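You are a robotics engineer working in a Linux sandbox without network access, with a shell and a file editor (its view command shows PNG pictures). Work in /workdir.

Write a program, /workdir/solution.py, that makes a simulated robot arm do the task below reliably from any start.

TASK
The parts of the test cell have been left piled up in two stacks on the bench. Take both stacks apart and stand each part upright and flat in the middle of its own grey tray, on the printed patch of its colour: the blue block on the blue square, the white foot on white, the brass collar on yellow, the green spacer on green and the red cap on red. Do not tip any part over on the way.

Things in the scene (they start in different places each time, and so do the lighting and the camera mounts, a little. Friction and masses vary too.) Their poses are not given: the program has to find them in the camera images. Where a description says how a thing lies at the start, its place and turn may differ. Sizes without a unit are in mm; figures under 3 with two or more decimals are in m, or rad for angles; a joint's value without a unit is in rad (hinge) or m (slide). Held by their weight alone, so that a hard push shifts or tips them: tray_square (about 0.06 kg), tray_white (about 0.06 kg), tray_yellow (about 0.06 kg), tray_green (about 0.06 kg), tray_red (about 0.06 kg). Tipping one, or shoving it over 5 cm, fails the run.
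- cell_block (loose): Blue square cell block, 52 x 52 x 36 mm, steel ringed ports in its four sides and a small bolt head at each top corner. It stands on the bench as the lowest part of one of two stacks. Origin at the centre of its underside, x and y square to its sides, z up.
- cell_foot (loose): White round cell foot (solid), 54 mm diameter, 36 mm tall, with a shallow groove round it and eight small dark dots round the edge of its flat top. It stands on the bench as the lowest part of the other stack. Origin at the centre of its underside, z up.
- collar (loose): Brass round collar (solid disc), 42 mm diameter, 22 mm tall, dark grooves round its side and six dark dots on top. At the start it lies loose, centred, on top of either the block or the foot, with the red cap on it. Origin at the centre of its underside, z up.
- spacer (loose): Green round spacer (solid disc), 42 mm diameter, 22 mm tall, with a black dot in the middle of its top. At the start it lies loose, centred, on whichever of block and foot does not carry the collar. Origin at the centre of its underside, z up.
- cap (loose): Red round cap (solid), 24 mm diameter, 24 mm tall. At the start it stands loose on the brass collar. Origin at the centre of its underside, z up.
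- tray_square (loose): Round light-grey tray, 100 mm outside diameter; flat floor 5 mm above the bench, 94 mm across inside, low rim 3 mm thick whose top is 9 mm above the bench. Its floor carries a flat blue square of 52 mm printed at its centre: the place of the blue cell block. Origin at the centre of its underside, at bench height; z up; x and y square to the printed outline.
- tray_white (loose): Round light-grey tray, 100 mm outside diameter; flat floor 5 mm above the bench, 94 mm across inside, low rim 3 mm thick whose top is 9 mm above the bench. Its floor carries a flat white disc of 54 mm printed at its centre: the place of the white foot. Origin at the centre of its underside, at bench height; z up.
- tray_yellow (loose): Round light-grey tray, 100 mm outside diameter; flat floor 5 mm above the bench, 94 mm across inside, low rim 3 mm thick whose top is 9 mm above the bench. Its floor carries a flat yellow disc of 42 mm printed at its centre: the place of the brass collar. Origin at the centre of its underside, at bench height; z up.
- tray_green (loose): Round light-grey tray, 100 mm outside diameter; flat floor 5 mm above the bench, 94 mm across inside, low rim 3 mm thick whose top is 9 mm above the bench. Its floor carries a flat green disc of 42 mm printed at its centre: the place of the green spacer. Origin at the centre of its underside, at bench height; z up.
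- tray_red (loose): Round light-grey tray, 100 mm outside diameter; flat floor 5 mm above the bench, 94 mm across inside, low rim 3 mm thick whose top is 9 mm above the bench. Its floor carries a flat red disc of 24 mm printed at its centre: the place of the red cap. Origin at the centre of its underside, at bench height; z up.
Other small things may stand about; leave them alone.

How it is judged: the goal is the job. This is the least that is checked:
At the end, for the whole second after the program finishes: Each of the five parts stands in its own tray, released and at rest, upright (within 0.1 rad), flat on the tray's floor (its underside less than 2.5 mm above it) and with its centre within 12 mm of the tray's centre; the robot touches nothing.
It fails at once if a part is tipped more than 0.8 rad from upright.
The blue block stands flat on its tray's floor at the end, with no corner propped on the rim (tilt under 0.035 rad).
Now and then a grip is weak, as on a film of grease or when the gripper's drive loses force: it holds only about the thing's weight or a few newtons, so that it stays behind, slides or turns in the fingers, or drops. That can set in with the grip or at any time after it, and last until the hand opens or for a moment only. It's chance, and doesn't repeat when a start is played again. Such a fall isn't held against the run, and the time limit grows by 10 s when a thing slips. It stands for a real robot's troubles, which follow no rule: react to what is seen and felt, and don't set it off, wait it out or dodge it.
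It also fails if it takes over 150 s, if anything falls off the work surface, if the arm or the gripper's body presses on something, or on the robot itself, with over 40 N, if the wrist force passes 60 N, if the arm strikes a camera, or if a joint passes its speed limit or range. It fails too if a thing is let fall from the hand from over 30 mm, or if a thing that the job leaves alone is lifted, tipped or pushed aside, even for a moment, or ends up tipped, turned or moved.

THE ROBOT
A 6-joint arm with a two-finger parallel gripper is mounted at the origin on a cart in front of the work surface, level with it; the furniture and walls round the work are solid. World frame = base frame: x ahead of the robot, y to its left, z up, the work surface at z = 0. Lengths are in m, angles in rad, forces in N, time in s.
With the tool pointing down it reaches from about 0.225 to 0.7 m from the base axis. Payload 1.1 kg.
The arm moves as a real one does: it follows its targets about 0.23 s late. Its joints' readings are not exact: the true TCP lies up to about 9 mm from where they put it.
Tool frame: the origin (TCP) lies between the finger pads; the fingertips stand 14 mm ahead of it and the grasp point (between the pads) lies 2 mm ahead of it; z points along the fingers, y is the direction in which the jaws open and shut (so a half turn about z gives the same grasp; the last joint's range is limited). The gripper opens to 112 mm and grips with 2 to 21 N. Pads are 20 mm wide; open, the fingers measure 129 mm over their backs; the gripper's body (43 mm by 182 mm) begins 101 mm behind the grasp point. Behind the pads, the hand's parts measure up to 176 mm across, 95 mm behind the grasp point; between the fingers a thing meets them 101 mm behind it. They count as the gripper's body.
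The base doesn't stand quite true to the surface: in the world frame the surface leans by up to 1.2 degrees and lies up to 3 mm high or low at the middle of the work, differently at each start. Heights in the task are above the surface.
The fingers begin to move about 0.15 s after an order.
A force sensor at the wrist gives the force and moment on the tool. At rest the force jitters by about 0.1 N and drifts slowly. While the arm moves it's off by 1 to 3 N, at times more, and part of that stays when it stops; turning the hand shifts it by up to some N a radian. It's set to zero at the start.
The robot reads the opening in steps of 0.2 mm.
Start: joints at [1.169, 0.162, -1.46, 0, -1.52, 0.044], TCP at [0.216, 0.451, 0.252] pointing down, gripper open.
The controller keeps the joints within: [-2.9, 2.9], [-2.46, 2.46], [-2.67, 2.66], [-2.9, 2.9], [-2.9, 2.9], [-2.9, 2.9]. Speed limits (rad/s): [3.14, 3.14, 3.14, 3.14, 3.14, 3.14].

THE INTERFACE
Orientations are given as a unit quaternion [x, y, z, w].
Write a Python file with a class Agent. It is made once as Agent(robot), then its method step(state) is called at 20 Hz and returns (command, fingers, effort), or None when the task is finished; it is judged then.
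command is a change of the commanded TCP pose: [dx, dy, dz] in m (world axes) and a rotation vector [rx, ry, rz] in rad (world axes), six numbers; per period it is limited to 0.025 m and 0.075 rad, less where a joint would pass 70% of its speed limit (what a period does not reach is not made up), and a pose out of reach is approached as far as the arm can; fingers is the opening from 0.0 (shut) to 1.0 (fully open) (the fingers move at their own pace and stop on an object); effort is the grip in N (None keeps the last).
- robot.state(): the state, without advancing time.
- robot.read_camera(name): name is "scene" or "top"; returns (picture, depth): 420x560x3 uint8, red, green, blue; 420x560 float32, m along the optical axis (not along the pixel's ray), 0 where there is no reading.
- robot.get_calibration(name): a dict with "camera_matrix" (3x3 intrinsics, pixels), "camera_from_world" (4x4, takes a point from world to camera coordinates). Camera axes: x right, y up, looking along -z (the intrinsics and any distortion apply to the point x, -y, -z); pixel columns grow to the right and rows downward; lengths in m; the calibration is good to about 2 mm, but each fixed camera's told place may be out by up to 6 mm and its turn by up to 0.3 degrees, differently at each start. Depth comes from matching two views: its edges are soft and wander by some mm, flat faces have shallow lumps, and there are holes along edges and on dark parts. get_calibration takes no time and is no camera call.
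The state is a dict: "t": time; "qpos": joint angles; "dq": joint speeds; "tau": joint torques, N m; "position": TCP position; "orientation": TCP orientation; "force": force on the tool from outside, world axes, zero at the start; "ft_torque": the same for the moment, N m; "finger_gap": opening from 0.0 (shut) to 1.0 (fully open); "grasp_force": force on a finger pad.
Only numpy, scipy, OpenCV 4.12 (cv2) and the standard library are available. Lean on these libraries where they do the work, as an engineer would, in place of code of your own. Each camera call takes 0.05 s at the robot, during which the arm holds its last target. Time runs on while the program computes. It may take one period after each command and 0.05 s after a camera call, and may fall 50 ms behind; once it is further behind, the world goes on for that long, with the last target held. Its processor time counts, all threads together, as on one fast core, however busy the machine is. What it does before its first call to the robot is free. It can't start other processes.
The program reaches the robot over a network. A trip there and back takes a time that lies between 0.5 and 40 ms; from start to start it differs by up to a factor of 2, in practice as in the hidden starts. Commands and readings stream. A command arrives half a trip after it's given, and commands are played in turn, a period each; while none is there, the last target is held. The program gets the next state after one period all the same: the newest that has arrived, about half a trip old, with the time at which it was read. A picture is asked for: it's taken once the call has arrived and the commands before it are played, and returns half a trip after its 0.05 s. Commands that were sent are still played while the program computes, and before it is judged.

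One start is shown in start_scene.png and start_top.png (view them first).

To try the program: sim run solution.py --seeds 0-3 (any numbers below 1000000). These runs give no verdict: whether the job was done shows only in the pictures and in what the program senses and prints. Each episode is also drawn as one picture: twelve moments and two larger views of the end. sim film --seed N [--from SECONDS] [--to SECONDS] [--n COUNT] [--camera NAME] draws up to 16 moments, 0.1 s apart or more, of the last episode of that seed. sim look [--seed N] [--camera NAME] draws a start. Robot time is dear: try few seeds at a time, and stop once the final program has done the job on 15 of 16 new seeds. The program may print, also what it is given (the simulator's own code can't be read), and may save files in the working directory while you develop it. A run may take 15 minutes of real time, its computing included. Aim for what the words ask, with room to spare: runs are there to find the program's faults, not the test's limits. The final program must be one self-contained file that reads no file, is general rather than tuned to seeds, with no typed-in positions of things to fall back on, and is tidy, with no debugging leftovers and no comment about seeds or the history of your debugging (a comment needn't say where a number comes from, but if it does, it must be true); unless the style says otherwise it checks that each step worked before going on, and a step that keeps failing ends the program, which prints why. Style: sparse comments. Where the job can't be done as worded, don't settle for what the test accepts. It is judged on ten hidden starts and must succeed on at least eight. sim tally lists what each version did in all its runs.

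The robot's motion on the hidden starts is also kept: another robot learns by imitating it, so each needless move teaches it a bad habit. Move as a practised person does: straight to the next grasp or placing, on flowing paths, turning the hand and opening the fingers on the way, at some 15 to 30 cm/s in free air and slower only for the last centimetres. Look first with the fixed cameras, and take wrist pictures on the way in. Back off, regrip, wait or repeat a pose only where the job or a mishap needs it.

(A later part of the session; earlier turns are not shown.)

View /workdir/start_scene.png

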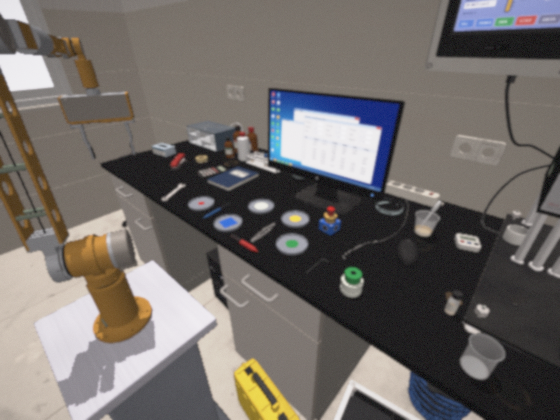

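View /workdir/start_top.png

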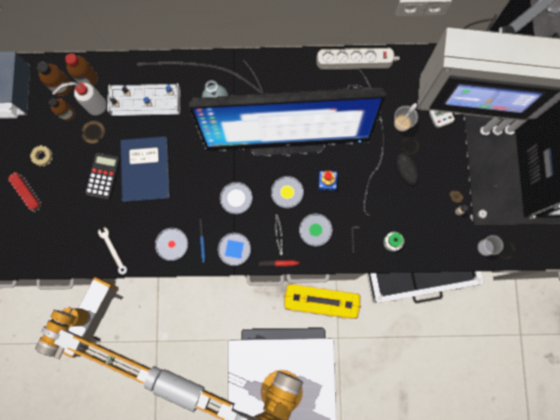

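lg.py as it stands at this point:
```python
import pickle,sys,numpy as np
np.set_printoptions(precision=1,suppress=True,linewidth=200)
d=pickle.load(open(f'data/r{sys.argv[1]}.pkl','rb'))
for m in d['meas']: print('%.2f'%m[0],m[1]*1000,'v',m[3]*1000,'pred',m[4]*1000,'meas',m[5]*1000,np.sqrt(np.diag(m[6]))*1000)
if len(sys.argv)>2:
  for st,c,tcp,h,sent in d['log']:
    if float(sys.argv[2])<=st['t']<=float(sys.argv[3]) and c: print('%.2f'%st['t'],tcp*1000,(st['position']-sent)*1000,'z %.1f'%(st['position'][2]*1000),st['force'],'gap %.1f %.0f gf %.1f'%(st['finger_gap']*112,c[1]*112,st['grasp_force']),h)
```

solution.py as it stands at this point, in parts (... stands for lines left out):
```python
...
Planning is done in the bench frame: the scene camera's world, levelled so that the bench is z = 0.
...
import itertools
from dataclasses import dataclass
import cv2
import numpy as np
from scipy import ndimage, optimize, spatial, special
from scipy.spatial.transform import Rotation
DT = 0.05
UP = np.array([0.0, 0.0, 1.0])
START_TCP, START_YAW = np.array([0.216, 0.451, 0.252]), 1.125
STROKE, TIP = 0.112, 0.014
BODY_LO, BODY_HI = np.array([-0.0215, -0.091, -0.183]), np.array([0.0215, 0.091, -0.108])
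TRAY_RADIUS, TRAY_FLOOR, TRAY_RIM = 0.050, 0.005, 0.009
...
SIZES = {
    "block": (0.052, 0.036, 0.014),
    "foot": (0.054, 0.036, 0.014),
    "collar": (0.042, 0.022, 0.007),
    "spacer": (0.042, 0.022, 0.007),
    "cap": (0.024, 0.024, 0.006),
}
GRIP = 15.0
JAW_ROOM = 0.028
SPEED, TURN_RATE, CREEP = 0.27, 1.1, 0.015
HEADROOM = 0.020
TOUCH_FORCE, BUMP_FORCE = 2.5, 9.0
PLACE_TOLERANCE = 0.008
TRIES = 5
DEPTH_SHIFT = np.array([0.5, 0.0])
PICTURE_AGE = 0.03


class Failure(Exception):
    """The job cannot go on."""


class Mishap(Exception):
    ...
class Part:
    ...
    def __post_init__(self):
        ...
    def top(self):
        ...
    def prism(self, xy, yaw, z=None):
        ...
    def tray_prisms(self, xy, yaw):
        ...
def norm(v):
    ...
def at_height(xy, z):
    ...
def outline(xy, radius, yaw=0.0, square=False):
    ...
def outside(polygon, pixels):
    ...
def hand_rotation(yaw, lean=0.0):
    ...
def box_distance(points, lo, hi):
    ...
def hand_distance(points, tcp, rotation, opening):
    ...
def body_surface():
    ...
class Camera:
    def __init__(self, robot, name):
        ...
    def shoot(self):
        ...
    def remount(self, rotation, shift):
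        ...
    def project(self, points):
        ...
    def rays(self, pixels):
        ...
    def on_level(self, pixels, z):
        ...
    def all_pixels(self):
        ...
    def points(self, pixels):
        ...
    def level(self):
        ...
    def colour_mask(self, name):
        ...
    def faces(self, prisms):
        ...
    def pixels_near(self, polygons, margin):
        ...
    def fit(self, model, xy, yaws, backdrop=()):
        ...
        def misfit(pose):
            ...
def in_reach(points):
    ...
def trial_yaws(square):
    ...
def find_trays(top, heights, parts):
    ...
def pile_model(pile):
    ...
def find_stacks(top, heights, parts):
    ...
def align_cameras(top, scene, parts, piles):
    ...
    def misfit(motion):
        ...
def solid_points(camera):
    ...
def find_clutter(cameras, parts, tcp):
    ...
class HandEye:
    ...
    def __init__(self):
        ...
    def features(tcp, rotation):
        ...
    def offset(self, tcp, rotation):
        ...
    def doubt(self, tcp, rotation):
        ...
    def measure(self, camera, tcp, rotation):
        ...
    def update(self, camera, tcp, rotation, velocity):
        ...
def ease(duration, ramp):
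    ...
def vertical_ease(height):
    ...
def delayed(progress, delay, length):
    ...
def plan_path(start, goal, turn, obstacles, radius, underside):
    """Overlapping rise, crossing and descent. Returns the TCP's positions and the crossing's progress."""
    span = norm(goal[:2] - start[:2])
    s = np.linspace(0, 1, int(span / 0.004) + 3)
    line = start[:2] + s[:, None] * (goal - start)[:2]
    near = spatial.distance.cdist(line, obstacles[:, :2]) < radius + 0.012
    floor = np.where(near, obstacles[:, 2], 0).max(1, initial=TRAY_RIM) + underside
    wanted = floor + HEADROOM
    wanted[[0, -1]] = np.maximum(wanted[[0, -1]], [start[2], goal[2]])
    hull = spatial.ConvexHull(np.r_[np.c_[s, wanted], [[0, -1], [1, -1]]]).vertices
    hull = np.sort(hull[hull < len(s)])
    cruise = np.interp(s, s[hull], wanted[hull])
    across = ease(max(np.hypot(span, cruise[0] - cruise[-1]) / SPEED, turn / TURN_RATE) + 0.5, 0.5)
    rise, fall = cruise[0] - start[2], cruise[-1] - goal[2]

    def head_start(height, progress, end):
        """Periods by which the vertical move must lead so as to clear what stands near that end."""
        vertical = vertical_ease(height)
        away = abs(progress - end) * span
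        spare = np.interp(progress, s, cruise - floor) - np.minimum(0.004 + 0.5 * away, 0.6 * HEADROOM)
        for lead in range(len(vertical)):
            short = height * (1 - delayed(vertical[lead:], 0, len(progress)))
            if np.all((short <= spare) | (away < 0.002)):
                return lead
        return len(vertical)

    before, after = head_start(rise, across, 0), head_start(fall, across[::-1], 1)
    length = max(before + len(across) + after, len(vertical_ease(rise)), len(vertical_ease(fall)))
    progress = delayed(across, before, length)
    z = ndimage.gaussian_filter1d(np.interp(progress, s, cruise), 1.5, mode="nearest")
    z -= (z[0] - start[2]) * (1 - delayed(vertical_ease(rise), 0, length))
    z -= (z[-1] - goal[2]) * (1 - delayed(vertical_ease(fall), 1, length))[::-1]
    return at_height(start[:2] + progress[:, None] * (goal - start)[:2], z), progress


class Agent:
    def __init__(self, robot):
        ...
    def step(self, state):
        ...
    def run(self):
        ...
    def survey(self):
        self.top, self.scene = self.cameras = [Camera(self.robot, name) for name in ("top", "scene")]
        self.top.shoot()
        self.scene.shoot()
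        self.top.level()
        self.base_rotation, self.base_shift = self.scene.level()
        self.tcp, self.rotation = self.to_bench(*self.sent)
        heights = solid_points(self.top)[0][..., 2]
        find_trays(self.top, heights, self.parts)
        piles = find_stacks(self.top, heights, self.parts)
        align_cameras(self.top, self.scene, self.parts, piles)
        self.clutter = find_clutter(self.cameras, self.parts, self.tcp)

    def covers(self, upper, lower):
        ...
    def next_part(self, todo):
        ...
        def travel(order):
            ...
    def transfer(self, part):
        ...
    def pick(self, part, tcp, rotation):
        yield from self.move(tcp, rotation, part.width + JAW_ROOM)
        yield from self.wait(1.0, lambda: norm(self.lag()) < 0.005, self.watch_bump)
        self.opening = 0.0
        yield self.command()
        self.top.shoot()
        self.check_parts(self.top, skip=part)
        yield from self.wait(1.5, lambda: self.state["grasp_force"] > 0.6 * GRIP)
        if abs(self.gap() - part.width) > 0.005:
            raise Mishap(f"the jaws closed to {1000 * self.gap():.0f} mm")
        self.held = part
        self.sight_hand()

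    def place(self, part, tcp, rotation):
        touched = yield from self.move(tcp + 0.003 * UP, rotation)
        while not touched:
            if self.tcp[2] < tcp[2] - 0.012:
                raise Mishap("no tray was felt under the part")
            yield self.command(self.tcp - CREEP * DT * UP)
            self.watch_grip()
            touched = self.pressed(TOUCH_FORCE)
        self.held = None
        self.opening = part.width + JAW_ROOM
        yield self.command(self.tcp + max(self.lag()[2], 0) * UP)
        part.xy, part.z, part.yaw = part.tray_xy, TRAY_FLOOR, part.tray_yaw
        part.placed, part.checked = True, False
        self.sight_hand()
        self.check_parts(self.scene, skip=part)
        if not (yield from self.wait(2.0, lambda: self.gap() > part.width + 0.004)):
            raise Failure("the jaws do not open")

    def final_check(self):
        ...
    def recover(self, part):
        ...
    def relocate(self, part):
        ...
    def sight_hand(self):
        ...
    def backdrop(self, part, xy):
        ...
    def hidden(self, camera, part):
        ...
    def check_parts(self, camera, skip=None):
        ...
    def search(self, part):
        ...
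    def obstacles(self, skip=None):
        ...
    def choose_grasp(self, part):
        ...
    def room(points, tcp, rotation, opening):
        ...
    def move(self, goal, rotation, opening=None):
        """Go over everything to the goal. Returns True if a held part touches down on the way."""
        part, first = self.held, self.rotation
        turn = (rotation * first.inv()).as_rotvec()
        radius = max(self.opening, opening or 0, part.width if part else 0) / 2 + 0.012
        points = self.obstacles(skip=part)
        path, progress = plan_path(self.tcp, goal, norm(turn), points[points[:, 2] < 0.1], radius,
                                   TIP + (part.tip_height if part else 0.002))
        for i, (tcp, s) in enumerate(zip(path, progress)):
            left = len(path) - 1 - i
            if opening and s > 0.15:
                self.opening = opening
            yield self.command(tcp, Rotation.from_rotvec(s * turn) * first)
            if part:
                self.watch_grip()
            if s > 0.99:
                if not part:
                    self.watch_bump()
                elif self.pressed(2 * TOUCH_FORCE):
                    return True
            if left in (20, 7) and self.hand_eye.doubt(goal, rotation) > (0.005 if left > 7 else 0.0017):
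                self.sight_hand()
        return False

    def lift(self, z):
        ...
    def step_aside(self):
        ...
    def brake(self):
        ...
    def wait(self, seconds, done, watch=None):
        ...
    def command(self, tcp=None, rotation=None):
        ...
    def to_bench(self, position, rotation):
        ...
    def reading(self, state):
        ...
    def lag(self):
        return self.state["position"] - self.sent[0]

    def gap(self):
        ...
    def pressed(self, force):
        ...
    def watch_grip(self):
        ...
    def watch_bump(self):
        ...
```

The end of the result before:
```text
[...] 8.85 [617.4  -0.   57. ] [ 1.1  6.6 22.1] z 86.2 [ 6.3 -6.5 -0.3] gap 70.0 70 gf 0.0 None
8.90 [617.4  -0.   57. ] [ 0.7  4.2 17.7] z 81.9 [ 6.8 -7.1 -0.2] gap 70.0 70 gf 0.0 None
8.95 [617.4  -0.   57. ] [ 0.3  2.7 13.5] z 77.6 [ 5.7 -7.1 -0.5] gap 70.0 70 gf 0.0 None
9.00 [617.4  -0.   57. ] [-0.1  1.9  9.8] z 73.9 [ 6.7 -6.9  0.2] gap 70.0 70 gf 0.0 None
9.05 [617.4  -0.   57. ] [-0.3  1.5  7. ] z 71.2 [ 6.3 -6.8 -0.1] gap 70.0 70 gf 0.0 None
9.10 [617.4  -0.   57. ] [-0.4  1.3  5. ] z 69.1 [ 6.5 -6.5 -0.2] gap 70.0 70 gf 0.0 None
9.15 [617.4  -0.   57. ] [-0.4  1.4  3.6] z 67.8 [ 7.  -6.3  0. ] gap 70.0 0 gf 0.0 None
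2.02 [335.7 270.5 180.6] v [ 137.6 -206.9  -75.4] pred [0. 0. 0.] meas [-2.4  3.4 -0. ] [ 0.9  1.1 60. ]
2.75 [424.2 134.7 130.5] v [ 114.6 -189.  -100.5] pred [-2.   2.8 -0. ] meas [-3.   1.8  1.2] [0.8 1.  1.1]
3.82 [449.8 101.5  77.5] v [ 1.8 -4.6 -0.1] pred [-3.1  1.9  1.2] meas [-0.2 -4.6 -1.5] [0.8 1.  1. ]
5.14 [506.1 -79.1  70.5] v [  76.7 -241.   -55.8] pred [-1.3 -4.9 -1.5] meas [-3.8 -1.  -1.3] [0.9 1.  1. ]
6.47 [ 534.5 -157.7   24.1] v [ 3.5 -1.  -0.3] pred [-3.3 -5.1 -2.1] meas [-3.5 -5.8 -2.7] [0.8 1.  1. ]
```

```bash
cd /workdir; python3 - <<'E'
s=open('solution.py').read()
def rep(a,b):
    global s
    assert s.count(a)==1,a
    s=s.replace(a,b)
rep("PICTURE_AGE = 0.03","PICTURE_AGE = 0.058\nLEAD = 0.08")
rep("0.27, 1.1, 0.015","0.27, 1.1, 0.02")
rep("TOUCH_FORCE, BUMP_FORCE = 2.5, 9.0","TOUCH_FORCE, BUMP_FORCE = 2.0, 7.0")
rep("""        self.top.shoot()
        self.check_parts(self.top, skip=part)
""","""        self.sight_hand()
        if not all(p.checked for p in self.parts):
            self.top.shoot()
            self.check_parts(self.top, skip=part)
""")
rep("""        self.held = part
        self.sight_hand()
""","""        self.held = part
""")
rep("tcp + 0.003 * UP, rotation","tcp + 0.002 * UP, rotation")
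rep("if self.tcp[2] < tcp[2] - 0.012","if self.tcp[2] < tcp[2] - 0.02")
rep("""            touched = self.pressed(TOUCH_FORCE)
""","""            close = self.tcp[2] + self.lag()[2] < tcp[2] + 0.004
            touched = self.pressed(TOUCH_FORCE if close else 2 * TOUCH_FORCE)
""")
rep("""        for i, (tcp, s) in enumerate(zip(path, progress)):
            left = len(path) - 1 - i
""","""        path[1:-1] += LEAD * (path[2:] - path[:-2]) / (2 * DT)
        for i, (tcp, s) in enumerate(zip(path, progress)):
            left = len(path) - 1 - i
""")
rep("if left in (20, 7) and self.hand_eye.doubt(goal, rotation) > (0.005 if left > 7 else 0.0017):","if left in (9, 0) and self.hand_eye.doubt(goal, rotation) > (0.004 if left else 0.0015):")
rep("head_start(fall, across[::-1], 1)","head_start(fall, across[::-1], 1) + 1")
rep("""        return self.state["position"] - self.sent[0]""","""        return self.state["position"] - self.sent[0]""")
rep("lambda: norm(self.lag()) < 0.005, self.watch_bump","lambda: norm(self.lag()) + norm(self.catch_up) < 0.005, self.watch_bump")
open('solution.py','w').write(s)
E
cat solution.py tail.py > dev.py; sim run dev.py --seeds 0,13
```

```text
seed 0: ran (32.35 s, 0.72 s of it while the program computed)
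  peaks (forces smoothed over 0.04 s; joint_speed as a share of its limit): {'wrist_N': 7.13, 'joint_speed': 0.64}
  printed:
    4.9 s: the part slipped out of the jaws; looking for the cap again.
    cap: 2.5 mm from its tray's centre, top at 20 mm.
    collar: 4.0 mm from its tray's centre, top at 28 mm.
    foot: 3.9 mm from its tray's centre, top at 41 mm.
    spacer: 1.0 mm from its tray's centre, top at 24 mm.
    block: 6.7 mm from its tray's centre, top at 41 mm.
    Done: all five parts stand in their trays.
    key 22583
seed 13: ran (29.07 s, 0.56 s of it while the program computed)
  peaks (forces smoothed over 0.04 s; joint_speed as a share of its limit): {'wrist_N': 4.52, 'joint_speed': 0.39}
  printed:
    cap: 1.6 mm from its tray's centre, top at 20 mm.
    collar: 1.3 mm from its tray's centre, top at 26 mm.
    spacer: 1.9 mm from its tray's centre, top at 28 mm.
    foot: 0.4 mm from its tray's centre, top at 36 mm.
    block: 4.5 mm from its tray's centre, top at 40 mm.
    Done: all five parts stand in their trays.
    key 99986
seed 0 drawn, picture: /workdir/pics/film_24_0.png
seed 13 drawn, picture: /workdir/pics/film_24_13.png
2 run
```

View /workdir/pics/film_24_0.png

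```bash
cd /workdir; python3 lg.py 22583 3.3 11; python3 lg.py 99986
cat > sp.py <<'E'
import pickle,sys,numpy as np
d=pickle.load(open(f'data/r{sys.argv[1]}.pkl','rb'))
t=np.array([l[0]['t'] for l in d['log']]);dq=np.array([l[0]['dq'] for l in d['log']]);i=abs(dq).max(1).argmax();print(t[i],dq[i])
E
python3 sp.py 22583
```

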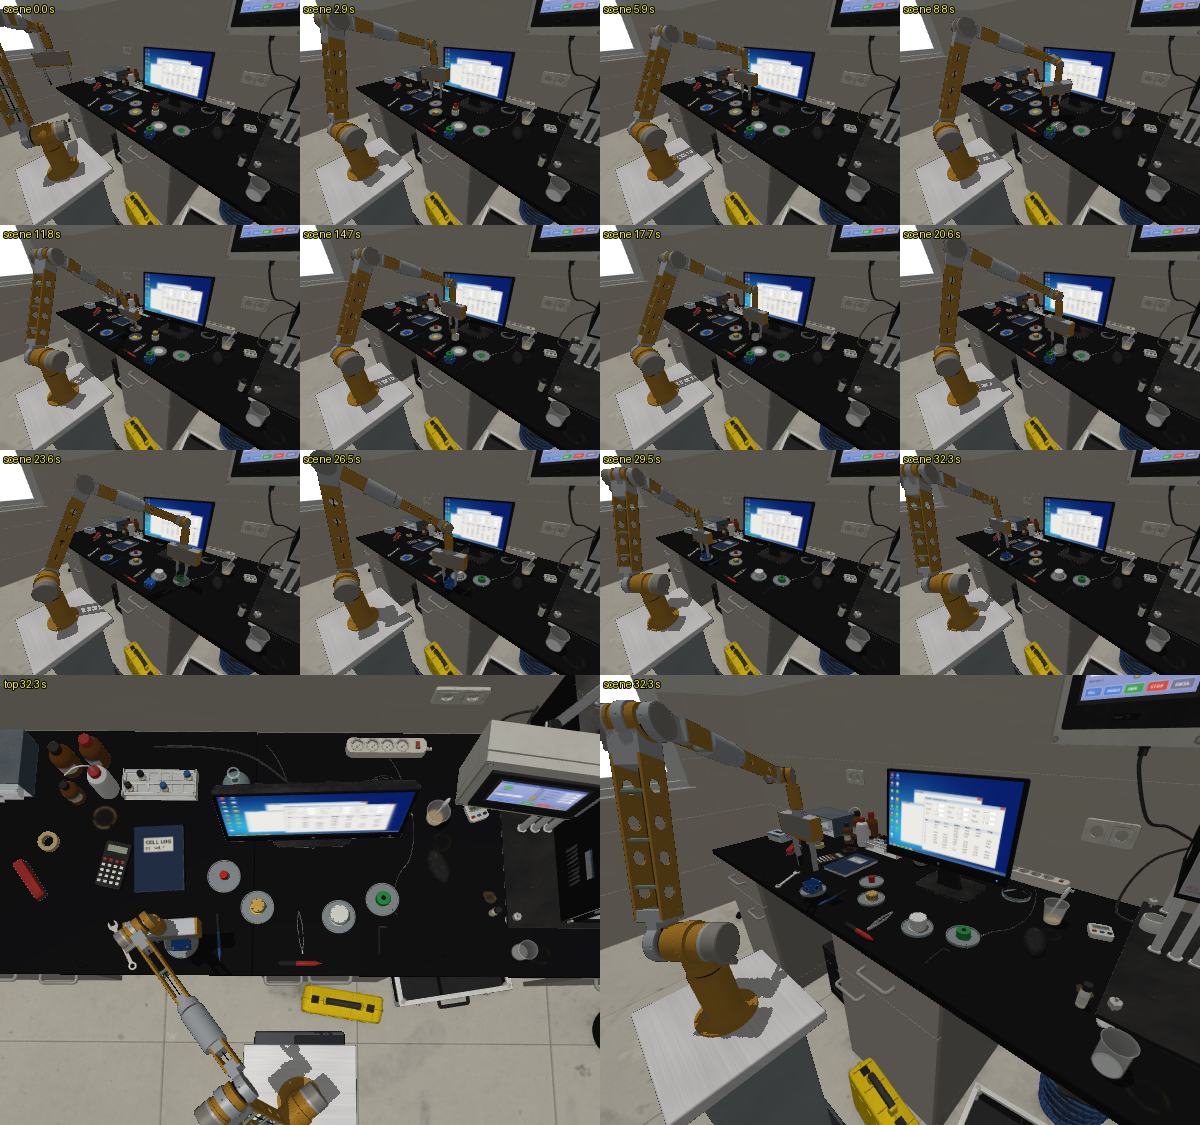

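```text
3.29 [585.6  35.  128.7] v [ 154.7 -175.9  -58.2] pred [0. 0. 0.] meas [  3.5 -12.4  -0. ] [0.9 1.  1.6]
3.83 [615.9   8.4  86.3] v [-13.   29.4 -61.9] pred [  2.4 -11.3   0.3] meas [  1.1 -10.1  -1.7] [0.9 1.  1. ]
4.03 [614.1  12.9  79.9] v [ 5.3 -4.9 -8.8] pred [  1.4 -10.5  -0.5] meas [ 1.1 -9.5 -0.5] [0.9 1.  1. ]
8.45 [623.1  18.7  84. ] v [ -0.6  -2.4 -56.2] pred [ 1.6 -9.9 -0.6] meas [ 1.8 -9.5 -1.9] [51.3 31.1  1. ]
8.74 [622.   22.4  74.8] v [ -5.9  27.7 -12.4] pred [ 2.2 -9.8 -1. ] meas [ 2.4 -9.5 -1.6] [52. 30.  1.]
10.83 [631.1 230.3  34.3] v [ -0.1  32.4 -51.9] pred [ 1.5 -9.9 -1.1] meas [ 5.7 -7.9  1.5] [0.9 1.1 1. ]
11.68 [631.6 234.3  18.7] v [ 6.3  2.4 -0.3] pred [ 5.4 -8.5  0.6] meas [ 6.2 -8.5  1.4] [0.9 1.1 1. ]
13.88 [616.  12.  60.] v [ -0.4  16.8 -12.4] pred [ 1.2 -9.8 -0.8] meas [ 0.9 -9.3 -1.8] [0.9 1.1 1. ]
15.96 [540.6 132.4  26.5] v [ 8.6  2.5 -0.3] pred [ 3.5 -8.   0.2] meas [ 4.6 -8.  -0.8] [0.8 1.1 1. ]
17.85 [616.   12.7  31.9] v [-10.3   8.3 -13.9] pred [ 1.2 -9.7 -1.1] meas [ 1.1 -9.9 -1.6] [0.9 1.  1. ]
20.14 [ 518.1 -105.    35.2] v [ 7.5 -2.3 -0.3] pred [-1.1 -9.2 -2.4] meas [ 0.1 -9.3 -0.9] [0.8 1.  1. ]
21.93 [ 414.5 -129.4   61.5] v [ -3.6  -1.1 -12.7] pred [-0.5 -8.2 -1.8] meas [-0.8 -7.4 -0.3] [0.9 1.  1. ]
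24.17 [ 571.5 -234.3   29.5] v [ 8.3 -3.7 -0.3] pred [ -3.5 -10.7  -2.4] meas [ -2.  -10.4  -1.2] [0.8 1.  0.9]
26.27 [ 414.1 -130.4   31.1] v [ -1.5   2.  -11.6] pred [-0.5 -7.7 -0.8] meas [-0.4 -7.7 -0.5] [0.9 1.  0.9]
29.70 [432.4 349.2  32.1] v [9.  6.1 0.1] pred [ 8.2 -5.1  1.6] meas [ 6.  -7.6  1.7] [0.9 1.1 1. ]
3.34 [618.4  -1.1  94.9] [-16.9  11.3  27.2] z 128.3 [ 7.3 -6.6 -0.6] gap 51.9 52 gf 0.0 None
3.39 [618.4  -1.2  88.2] [-12.5   3.   30.4] z 124.8 [ 6.3 -7.8  0.1] gap 51.9 52 gf 0.0 None
3.44 [618.   -0.7  82.6] [-8.4 -1.4 32.8] z 121.7 [ 6.7 -6.1  0.7] gap 51.9 52 gf 0.0 None
3.49 [617.6  -0.2  78.8] [-4.9 -4.5 33.1] z 118.2 [ 7.  -5.9 -0.1] gap 51.9 52 gf 0.0 None
3.54 [617.4  -0.   76.8] [-2.6 -5.8 30.4] z 113.5 [ 7.3 -6.6 -0.8] gap 51.9 52 gf 0.0 None
3.59 [617.4  -0.   76.4] [-1.1 -5.8 25.9] z 108.6 [ 6.6 -5.9 -0.3] gap 51.9 52 gf 0.0 None
3.64 [617.4  -0.   77. ] [ 0.7 -5.4 20.9] z 104.2 [ 6.3 -6.4 -0.7] gap 51.9 52 gf 0.0 None
3.69 [617.4  -0.   78. ] [ 1.7 -4.7 15.1] z 99.4 [ 7.1 -6.8  0.1] gap 51.9 52 gf 0.0 None
3.74 [617.4  -0.   78. ] [ 1.  -3.4 10.3] z 94.8 [ 6.7 -6.6 -0.4] gap 51.9 52 gf 0.0 None
3.88 [617.4  -0.   78. ] [-1.1  1.3  3. ] z 87.7 [ 7.2 -6.5 -0.4] gap 51.9 0 gf 0.0 None
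3.93 [617.4  -0.   78. ] [-1.9  2.6  2. ] z 86.8 [ 6.1 -5.5 -0.4] gap 51.9 0 gf 0.0 None
4.08 [617.4  -0.   78. ] [-1.3  2.5  0.9] z 85.8 [ 6.8 -6.3  0.1] gap 51.9 0 gf 0.0 None
4.12 [617.4  -0.   78. ] [-1.3  2.8  0.7] z 85.7 [ 6.8 -6.1 -0.1] gap 49.1 0 gf 0.0 None
4.17 [617.4  -0.   78. ] [-1.3  2.5  0.5] z 85.6 [ 6.8 -6.4  0. ] gap 43.6 0 gf 0.0 None
4.22 [617.4  -0.   78. ] [-1.3  2.3  0.4] z 85.4 [ 6.9 -6.3  0. ] gap 37.4 0 gf 0.0 None
4.28 [617.4  -0.   78. ] [-1.3  2.   0.2] z 85.2 [ 7.  -6.2  0.1] gap 30.9 0 gf 0.0 None
4.33 [617.4  -0.   78. ] [-1.4  1.7  0. ] z 85.1 [ 6.7 -5.9 -0.1] gap 24.3 0 gf 0.3 None
4.38 [617.4  -0.   78.4] [-1.4  1.4 -0.4] z 85.1 [ 6.7 -6.1  0.3] gap 23.4 0 gf 15.0 cap
4.42 [617.5   1.2  83. ] [-1.5  0.  -5. ] z 85.1 [ 6.6 -5.9  0.5] gap 23.4 0 gf 15.0 cap
4.47 [617.8   3.9  87.4] [-1.7 -2.7 -9.5] z 85.1 [ 6.9 -5.6  0.6] gap 23.4 0 gf 15.0 cap
4.53 [618.1   8.3  92.1] [ -2.1  -7.2 -14.3] z 85.1 [ 6.9 -5.7  0.8] gap 23.4 0 gf 15.0 cap
4.58 [618.6  14.7  96.1] [ -2.6 -13.7 -18.5] z 84.9 [ 6.9 -6.2 -0.2] gap 23.8 0 gf 4.4 cap
4.62 [619.3  23.1  98.6] [ -3.5 -22.1 -20.8] z 85.3 [ 7.  -6.5 -0.8] gap 23.8 0 gf 3.3 cap
4.67 [620.1  33.2  99.3] [ -4.5 -32.  -20.2] z 86.7 [ 6.7 -6.8 -0.8] gap 23.8 0 gf 3.2 cap
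4.72 [621.1  44.7  98.4] [ -5.6 -43.1 -17.4] z 88.8 [ 6.9 -6.5 -0.8] gap 23.8 0 gf 3.2 cap
4.78 [622.1  57.2  96.5] [ -6.3 -54.7 -12.7] z 91.8 [ 6.1 -8.5 -0.6] gap 23.6 0 gf 3.2 cap
4.83 [623.2  70.1  93.8] [ -6.2 -63.2  -6.7] z 95.3 [ 7.  -6.8 -1.1] gap 23.4 0 gf 3.1 cap
4.88 [624.   80.4  93.8] [ -5.2 -67.   -2.6] z 99.6 [ 7.  -8.7  1. ] gap 14.0 0 gf 0.0 None
4.92 [624.6  87.5  93.8] [ -3.3 -64.7  -0.2] z 102.1 [ 7.2 -6.   0.5] gap 4.9 0 gf 0.0 None
4.97 [624.9  91.4  93.8] [ -2.7 -58.3   1.7] z 104.1 [ 7.1 -7.4  0.2] gap 1.7 0 gf 0.0 None
5.03 [625.   92.7  93.8] [ -3.1 -48.7   2.9] z 105.3 [ 7.4 -6.8 -0. ] gap 0.6 0 gf 0.0 None
5.08 [625.   92.7  93.8] [ -2.8 -37.4   3.1] z 105.5 [ 6.9 -7.1 -1.2] gap 0.4 52 gf 0.0 None
5.12 [625.   92.7  93.8] [ -2.1 -25.8   2.9] z 105.3 [ 5.3 -6.6 -0.8] gap 0.4 52 gf 0.0 None
5.17 [625.   92.7  93.8] [ -1.4 -15.6   2.7] z 105.1 [ 6.4 -6.1 -0.7] gap 0.4 52 gf 0.0 None
5.22 [625.   92.7  93.8] [ -0.2 -10.1   2.3] z 104.7 [ 7.6 -6.8  0. ] gap 0.4 52 gf 0.0 None
5.28 [625.   92.7  93.8] [-0.2 -5.9  1.9] z 104.3 [ 6.8 -6.3 -0.1] gap 0.6 52 gf 0.0 None
5.33 [625.   92.7  93.8] [-0.5 -3.4  1.6] z 104.0 [ 6.7 -5.9 -0.6] gap 4.3 52 gf 0.0 None
5.38 [625.   92.7  93.8] [-0.6 -1.9  1.2] z 103.6 [ 6.7 -5.9  0. ] gap 9.8 52 gf 0.0 None
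5.42 [625.   92.7  93.8] [-0.7 -1.1  1. ] z 103.4 [ 6.7 -6.2 -0.2] gap 16.2 52 gf 0.0 None
5.47 [625.   92.7  93.8] [-0.7 -0.8  0.8] z 103.2 [ 6.8 -6.4  0. ] gap 22.8 52 gf 0.0 None
5.53 [625.   92.7  94.2] [-0.7 -0.6  0.3] z 103.1 [ 6.8 -6.5  0. ] gap 29.4 52 gf 0.0 None
5.58 [625.   92.7  95.6] [-0.7 -0.6 -1.1] z 103.0 [ 6.8 -6.4 -0.1] gap 36.2 52 gf 0.0 None
5.62 [625.   92.7  98.4] [-0.7 -0.5 -3.9] z 103.0 [ 6.7 -6.3 -0. ] gap 42.8 52 gf 0.0 None
5.67 [625.   92.7 102.5] [-0.8 -0.5 -8.1] z 102.9 [ 7.  -6.4 -0. ] gap 48.5 52 gf 0.0 None
5.72 [625.   92.7 107.7] [ -0.8  -0.4 -13.1] z 103.1 [ 7.  -6.6 -0. ] gap 50.8 52 gf 0.0 None
5.78 [625.   92.7 113.2] [ -0.9  -0.3 -18.3] z 103.4 [ 6.9 -6.5 -0. ] gap 51.5 52 gf 0.0 None
5.83 [625.   92.7 118.3] [ -1.1  -0.2 -22.8] z 104.1 [ 6.9 -6.5 -0.2] gap 51.9 52 gf 0.0 None
5.88 [625.   92.7 122.5] [ -1.3  -0.1 -25.7] z 105.3 [ 7.  -6.6 -0. ] gap 51.9 52 gf 0.0 None
5.92 [625.   92.7 125.2] [ -1.4  -0.  -26.6] z 107.2 [ 7.2 -6.4  0. ] gap 51.9 52 gf 0.0 None
5.97 [625.   92.7 126.6] [ -1.4   0.  -24.7] z 110.5 [ 7.1 -6.6 -0.1] gap 51.9 52 gf 0.0 None
6.03 [625.   92.7 127. ] [ -1.1   0.  -20.6] z 114.9 [ 6.8 -6.   0.3] gap 51.9 52 gf 0.0 None
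6.08 [625.   92.7 127. ] [ -0.8   0.1 -15.9] z 119.7 [ 6.8 -5.7  0.2] gap 51.9 52 gf 0.0 None
6.12 [625.   92.7 127. ] [ -0.4   0.1 -11.5] z 124.1 [ 6.7 -6.1  0.2] gap 51.9 52 gf 0.0 None
6.17 [625.   92.7 127. ] [-0.2  0.2 -7.8] z 127.7 [ 6.5 -6.5  0.9] gap 51.9 52 gf 0.0 None
6.22 [625.   92.6 127. ] [-0.2  0.3 -5.1] z 130.5 [ 6.5 -6.9  0.2] gap 51.9 52 gf 0.0 None
6.71 [625.   91.5 126.7] [-0.6  1.3  0.5] z 135.8 [ 6.8 -6.2 -0.1] gap 51.9 52 gf 0.0 None
6.76 [624.9  90.1 126.4] [-0.5  2.7  0.9] z 135.8 [ 6.8 -6.2 -0. ] gap 51.9 52 gf 0.0 None
6.81 [624.9  88.1 126. ] [-0.5  4.7  1.4] z 135.9 [ 6.8 -6.3 -0.2] gap 51.9 52 gf 0.0 None
6.86 [624.9  85.5 125.5] [-0.4  7.3  2. ] z 136.0 [ 6.7 -6.2 -0.1] gap 51.9 52 gf 0.0 None
6.91 [624.8  82.4 124.9] [-0.1 10.4  3. ] z 136.3 [ 6.3 -5.9  0.1] gap 51.9 52 gf 0.0 None
6.96 [624.7  78.8 124.2] [ 0.9 13.8  4.5] z 137.1 [ 6.6 -6.1  0.2] gap 51.9 52 gf 0.0 None
7.01 [624.6  75.  123.5] [ 2.  16.9  5.7] z 137.5 [ 6.8 -6.1  0.5] gap 51.9 52 gf 0.0 None
7.06 [624.6  71.  122.8] [ 2.7 19.6  6.2] z 137.2 [ 6.7 -5.9  0.5] gap 51.9 52 gf 0.0 None
7.11 [624.5  67.1 122. ] [ 2.8 21.6  6.4] z 136.6 [ 6.7 -5.2  0.5] gap 51.9 52 gf 0.0 None
7.16 [624.4  63.3 121.3] [ 2.4 22.8  6.7] z 136.1 [ 7.2 -4.6  1.4] gap 51.9 52 gf 0.0 None
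7.21 [624.3  59.5 120.5] [ 1.3 23.6  6.9] z 135.5 [ 5.5 -5.2  0.7] gap 51.9 52 gf 0.0 None
7.26 [624.3  55.7 119.8] [ 1.5 24.2  7. ] z 134.8 [ 6.5 -4.4  0.1] gap 51.9 52 gf 0.0 None
7.31 [624.2  51.9 119.1] [ 1.5 24.5  7.1] z 134.1 [ 6.6 -4.5  0.7] gap 51.9 52 gf 0.0 None
7.36 [624.1  48.1 118.3] [ 1.5 24.7  7.2] z 133.4 [ 6.6 -4.5  1.2] gap 51.9 52 gf 0.0 None
7.41 [624.   44.4 117.6] [ 1.5 24.8  7.3] z 132.7 [ 5.6 -3.4  1.1] gap 51.9 52 gf 0.0 None
7.46 [624.   40.6 116.8] [ 1.5 24.9  7.4] z 132.0 [ 5.7 -2.8  1.1] gap 51.9 52 gf 0.0 None
7.51 [623.9  36.8 116.1] [ 1.5 24.9  7.4] z 131.2 [ 5.3 -3.2  0.8] gap 51.9 52 gf 0.0 None
7.56 [623.8  33.  115.4] [ 1.5 24.9  7.4] z 130.4 [ 5.7 -2.7  0.9] gap 51.9 52 gf 0.0 None
7.61 [623.7  29.2 114.7] [ 1.4 24.9  7.4] z 129.7 [ 4.9 -2.8  0.8] gap 51.9 52 gf 0.0 None
7.66 [623.7  25.5 114. ] [ 1.4 24.9  7.4] z 128.9 [ 4.3 -2.9  1.4] gap 51.9 52 gf 0.0 None
7.71 [623.6  21.9 113. ] [ 1.4 24.6  7.6] z 128.1 [ 4.2 -1.5  1.6] gap 51.9 52 gf 0.0 None
7.76 [623.5  18.7 111. ] [ 1.3 23.9  8.8] z 127.3 [ 3.8 -1.6  2.5] gap 51.9 52 gf 0.0 None
7.81 [623.5  16.1 107.3] [ 1.3 22.7 11.8] z 126.5 [ 4.4 -1.1  1.6] gap 51.9 52 gf 0.0 None
7.86 [623.4  14.1 101.9] [ 1.2 20.8 16.4] z 125.6 [ 4.1 -1.3  3. ] gap 51.9 52 gf 0.0 None
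7.91 [623.4  12.7  95.3] [ 1.2 18.4 22.1] z 124.7 [ 2.9 -0.   3.2] gap 51.9 52 gf 0.0 None
7.96 [623.4  11.9  88.3] [ 1.2 15.5 27.9] z 123.5 [ 2.6 -0.8  2.5] gap 51.9 52 gf 0.0 None
8.01 [623.4  11.5  81.6] [ 1.2 12.3 33. ] z 121.8 [ 2.  -1.5  2.1] gap 51.9 52 gf 0.0 None
8.06 [623.4  11.5  76. ] [ 1.4  8.8 36.9] z 120.2 [ 1.9 -0.2  2.6] gap 51.9 52 gf 0.0 None
8.11 [623.4  11.7  72.1] [ 1.8  5.  37.8] z 117.2 [ 1.6 -0.5  3.8] gap 51.9 52 gf 0.0 None
8.16 [623.4  11.8  70.1] [ 1.8  1.8 35.3] z 112.7 [ 0.7 -0.8  3. ] gap 51.9 52 gf 0.0 None
8.21 [623.4  11.9  69.7] [ 1.8 -1.2 30.4] z 107.4 [0.  0.2 3.4] gap 51.9 52 gf 0.0 None
8.26 [623.4  11.9  70.3] [ 1.7 -2.9 24.3] z 101.9 [ 1.8 -1.4  2.7] gap 51.9 52 gf 0.0 None
8.31 [623.4  11.9  71.3] [ 1.5 -3.  18.2] z 96.8 [ 0.7 -0.8  2.6] gap 51.9 52 gf 0.0 None
8.36 [623.4  11.9  71.3] [ 1.5 -3.2 13.8] z 92.5 [ 0.5 -1.5  2.8] gap 51.9 52 gf 0.0 None
8.50 [623.4  11.9  71.3] [ 1.5 -2.9  6.7] z 85.5 [ 0.7 -0.3  2.9] gap 51.9 52 gf 0.0 None
8.55 [623.4  11.9  71.3] [ 1.3 -2.2  5.2] z 84.0 [ 0.7 -0.5  2.8] gap 51.9 52 gf 0.0 None
8.60 [623.4  11.9  71.3] [ 1.1 -1.4  4. ] z 82.8 [ 0.7 -0.7  2.7] gap 51.9 0 gf 0.0 None
8.65 [623.4  11.9  71.3] [ 1.  -0.3  3. ] z 81.9 [ 0.5 -1.2  2.6] gap 51.9 0 gf 0.0 None
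8.79 [623.4  11.9  71.3] [0.4 2.1 1.4] z 80.5 [1.3 0.3 3.1] gap 51.9 0 gf 0.0 None
8.84 [623.4  11.9  71.3] [0.3 1.4 1. ] z 80.1 [ 0.5 -1.4  2.6] gap 49.1 0 gf 0.0 None
8.89 [623.4  11.9  71.3] [0.2 1.3 0.7] z 79.9 [ 0.2 -0.6  3.1] gap 43.6 0 gf 0.0 None
8.94 [623.4  11.9  71.3] [0.1 1.3 0.6] z 79.7 [ 0.3 -0.3  3. ] gap 37.4 0 gf 0.0 None
8.99 [623.4  11.9  71.3] [0.  1.1 0.4] z 79.6 [ 0.5 -0.6  3.3] gap 30.9 0 gf 0.0 None
9.04 [623.4  11.9  71.3] [-0.1  0.9  0.3] z 79.5 [-0.1 -0.3  3.5] gap 24.3 0 gf 0.1 None
9.09 [623.4  11.9  71.7] [-0.1  0.8 -0.1] z 79.5 [ 0.3 -0.2  3.4] gap 23.6 0 gf 15.0 cap
9.14 [623.4  12.1  76.4] [-0.1  0.7 -4.9] z 79.5 [ 0.5 -0.1  3.6] gap 23.6 0 gf 15.0 cap
9.19 [623.5  13.   81.3] [-0.2 -0.3 -9.8] z 79.5 [ 0.5 -0.3  3.7] gap 23.6 0 gf 15.0 cap
9.24 [623.6  15.3  86.9] [ -0.3  -2.5 -15.4] z 79.5 [ 0.4 -0.1  3.7] gap 23.6 0 gf 11.2 cap
9.29 [623.8  19.1  92.3] [ -0.6  -6.4 -20.9] z 79.4 [ 1.  -0.4  3.2] gap 23.8 0 gf 4.2 cap
9.34 [624.1  24.5  96.4] [ -1.8 -11.8 -25.1] z 79.4 [ 1.3 -0.3  2.8] gap 24.0 0 gf 3.7 cap
9.39 [624.5  31.7  98.8] [ -3.6 -18.8 -27. ] z 80.1 [-0.  -0.4  2.4] gap 23.8 0 gf 3.6 cap
9.44 [625.   40.3  99.3] [ -5.  -27.3 -25.4] z 82.3 [ 0.1 -0.1  2.6] gap 23.6 0 gf 15.0 cap
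9.49 [625.6  50.2  98.3] [ -5.4 -37.  -20.7] z 86.1 [-0.1 -0.3  2.4] gap 23.6 0 gf 15.0 cap
9.54 [626.2  60.8  96.2] [ -5.1 -47.2 -14. ] z 90.9 [ 0.8 -2.1  1.7] gap 23.6 0 gf 15.0 cap
9.59 [626.9  71.8  93.5] [ -5.1 -54.5  -7.1] z 95.3 [ 1.6 -1.3  3.2] gap 23.6 0 gf 15.0 cap
9.64 [627.5  82.7  90.5] [ -3.9 -59.9  -0. ] z 99.5 [ 2.6 -2.   3.3] gap 23.6 0 gf 15.0 cap
9.69 [628.1  93.3  87.2] [ -2.9 -64.    6.3] z 102.6 [ 1.8 -1.4  3.2] gap 23.6 0 gf 15.0 cap
9.74 [628.7 103.8  83.9] [ -2.6 -66.7  10.5] z 103.8 [ 1.6 -1.2  2.9] gap 23.6 0 gf 15.0 cap
9.79 [629.3 114.3  80.8] [ -2.6 -68.3  13.1] z 103.5 [ 1.2 -0.6  3. ] gap 23.6 0 gf 15.0 cap
9.84 [629.9 124.8  77.8] [ -2.6 -69.3  14.8] z 102.4 [ 1.9 -0.7  3.4] gap 23.6 0 gf 15.0 cap
9.89 [630.6 135.2  74.8] [ -2.7 -69.9  15.8] z 100.5 [ 1.2 -1.   2.2] gap 23.6 0 gf 15.0 cap
9.94 [631.2 145.7  71.8] [ -2.7 -70.3  16.4] z 98.2 [ 2.2 -0.4  1.7] gap 23.6 0 gf 15.0 cap
9.99 [631.8 156.2  68.8] [ -2.8 -70.5  16.7] z 95.7 [1.9 0.2 1.5] gap 23.6 0 gf 15.0 cap
10.04 [632.4 166.7  65.8] [ -2.9 -70.1  16.9] z 93.0 [ 3.5 -0.9  2. ] gap 23.6 0 gf 15.0 cap
10.09 [633.  177.2  62.8] [ -3.1 -69.6  16.9] z 90.2 [ 4.5 -2.   2.4] gap 23.6 0 gf 15.0 cap
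10.14 [633.6 187.6  59.9] [ -3.5 -69.1  17.3] z 88.0 [ 4.3 -1.5  0.8] gap 23.6 0 gf 15.0 cap
10.19 [634.2 197.5  57. ] [ -3.2 -67.7  18.6] z 86.5 [ 3.8 -1.2  3. ] gap 23.6 0 gf 15.0 cap
10.24 [634.7 206.2  53.4] [ -3.2 -64.8  20.2] z 84.6 [ 2.9 -1.6  3.3] gap 23.6 0 gf 15.0 cap
10.29 [635.1 213.4  48.6] [ -3.2 -61.2  22.3] z 82.1 [ 4.7 -3.4  3. ] gap 23.6 0 gf 15.0 cap
10.34 [635.4 218.9  43. ] [ -3.  -56.8  25. ] z 79.3 [ 5.4 -4.1  2. ] gap 23.6 0 gf 15.0 cap
10.39 [635.6 222.8  37.2] [ -3.9 -50.7  26.8] z 75.3 [ 5.4 -3.4  2.3] gap 23.6 0 gf 15.0 cap
10.44 [635.8 225.1  32.1] [ -4.5 -43.5  27.6] z 71.0 [ 4.9 -2.7  2.4] gap 23.6 0 gf 15.0 cap
10.49 [635.8 226.1  28.3] [ -4.3 -35.5  27.7] z 67.3 [ 6.4 -5.3  2.6] gap 23.6 0 gf 15.0 cap
10.54 [635.8 226.1  26.1] [ -3.8 -27.3  25.9] z 63.4 [ 7.3 -5.1  3.2] gap 23.6 0 gf 15.0 cap
10.59 [635.8 225.7  25.5] [ -3.4 -19.7  22.2] z 59.1 [ 6.3 -4.7  3. ] gap 23.6 0 gf 15.0 cap
10.64 [635.8 225.2  26. ] [ -3.2 -13.5  17.2] z 54.5 [ 6.9 -6.6  2.5] gap 23.6 0 gf 15.0 cap
10.69 [635.8 225.   27. ] [-3.2 -9.  11.7] z 50.0 [ 7.4 -5.8  3.3] gap 23.6 0 gf 15.0 cap
10.74 [635.8 225.   26. ] [-2.1 -5.5  9.3] z 46.1 [ 6.9 -6.2  2.6] gap 23.6 0 gf 15.0 cap
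10.88 [635.8 225.   25. ] [-1.2 -1.4  4.8] z 40.2 [ 6.5 -6.2  2.6] gap 23.6 0 gf 15.0 cap
10.93 [635.8 225.   24. ] [-0.3 -0.8  5.4] z 39.6 [ 6.6 -6.5  2.1] gap 23.6 0 gf 15.0 cap
10.98 [635.8 225.   23. ] [ 0.7 -0.4  6.4] z 39.4 [ 6.9 -6.4  2.4] gap 23.6 0 gf 15.0 cap
2.63 [422.7 136.6 131.9] v [ 111.4 -190.5  -86.4] pred [0. 0. 0.] meas [ 0.1 -3.5 -1.4] [0.9 1.  1.1]
3.17 [446.8 105.1  86.3] v [-10.9   3.9 -52.9] pred [-0.1 -3.1 -1.3] meas [-0.9 -5.  -2.2] [0.8 1.1 1. ]
3.35 [446.4 106.7  81.1] v [ 2.7  2.  -7.5] pred [-0.3 -4.6 -1.8] meas [-0.2 -3.8 -1.7] [0.9 1.1 1. ]
5.43 [ 528.7 -156.9   34.7] v [  5.7 -11.5 -44.6] pred [-1.4 -4.6 -1.8] meas [-3.2 -5.7 -2.1] [0.8 1.  1. ]
5.96 [ 532.  -157.3   26.7] v [12.1 -3.2 -0.3] pred [-3.2 -5.6 -2. ] meas [-3.2 -5.8 -2.2] [0.8 1.  1. ]
8.28 [447.4 106.3  61.2] v [  0.7   0.9 -12.6] pred [-0.4 -4.4 -1.8] meas [ 0.1 -5.  -2.7] [0.8 1.  1. ]
10.25 [557.1 172.2  28.2] v [ 6.9  1.6 -0.4] pred [ 0.4 -5.5 -2.1] meas [-0.2 -5.  -2.6] [0.8 1.1 1. ]
12.03 [659.3 136.8  62.5] v [ -4.4  15.3 -12.5] pred [-0.7 -6.  -2.5] meas [-0.4 -7.1 -1.7] [0.9 1.1 1. ]
15.48 [ 478.8 -394.4   31.5] v [11.1 -8.6 -0.1] pred [-5.5 -5.5 -2.2] meas [-6.5 -5.6 -2.4] [ 0.8 60.   1. ]
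18.66 [446.9 106.4  32.3] v [  3.3   0.8 -11.2] pred [-0.3 -4.5 -2.1] meas [-0.  -4.3 -3.5] [0.8 1.  1. ]
20.98 [402.  366.6  40. ] v [ 3.4  3.3 -0.2] pred [ 2.8 -3.7 -2.5] meas [ 2.3 -2.9 -4.2] [0.8 1.1 1. ]
23.61 [658.7 138.   32.3] v [ 3.7 -9.6 -7.9] pred [-0.5 -6.5 -2.1] meas [ 0.2 -5.4 -2.5] [50.8 23.9 21.1]
26.46 [ 655.4 -200.4   36.1] v [ 9.  -1.4  0. ] pred [-3.9 -7.2 -2.1] meas [-3.1 -6.4 -0.9] [0.9 1.  1. ]
10.3417 [ 0.55033959  0.15842737  0.00440909 -0.74678753  0.22486958  2.00158431]
```

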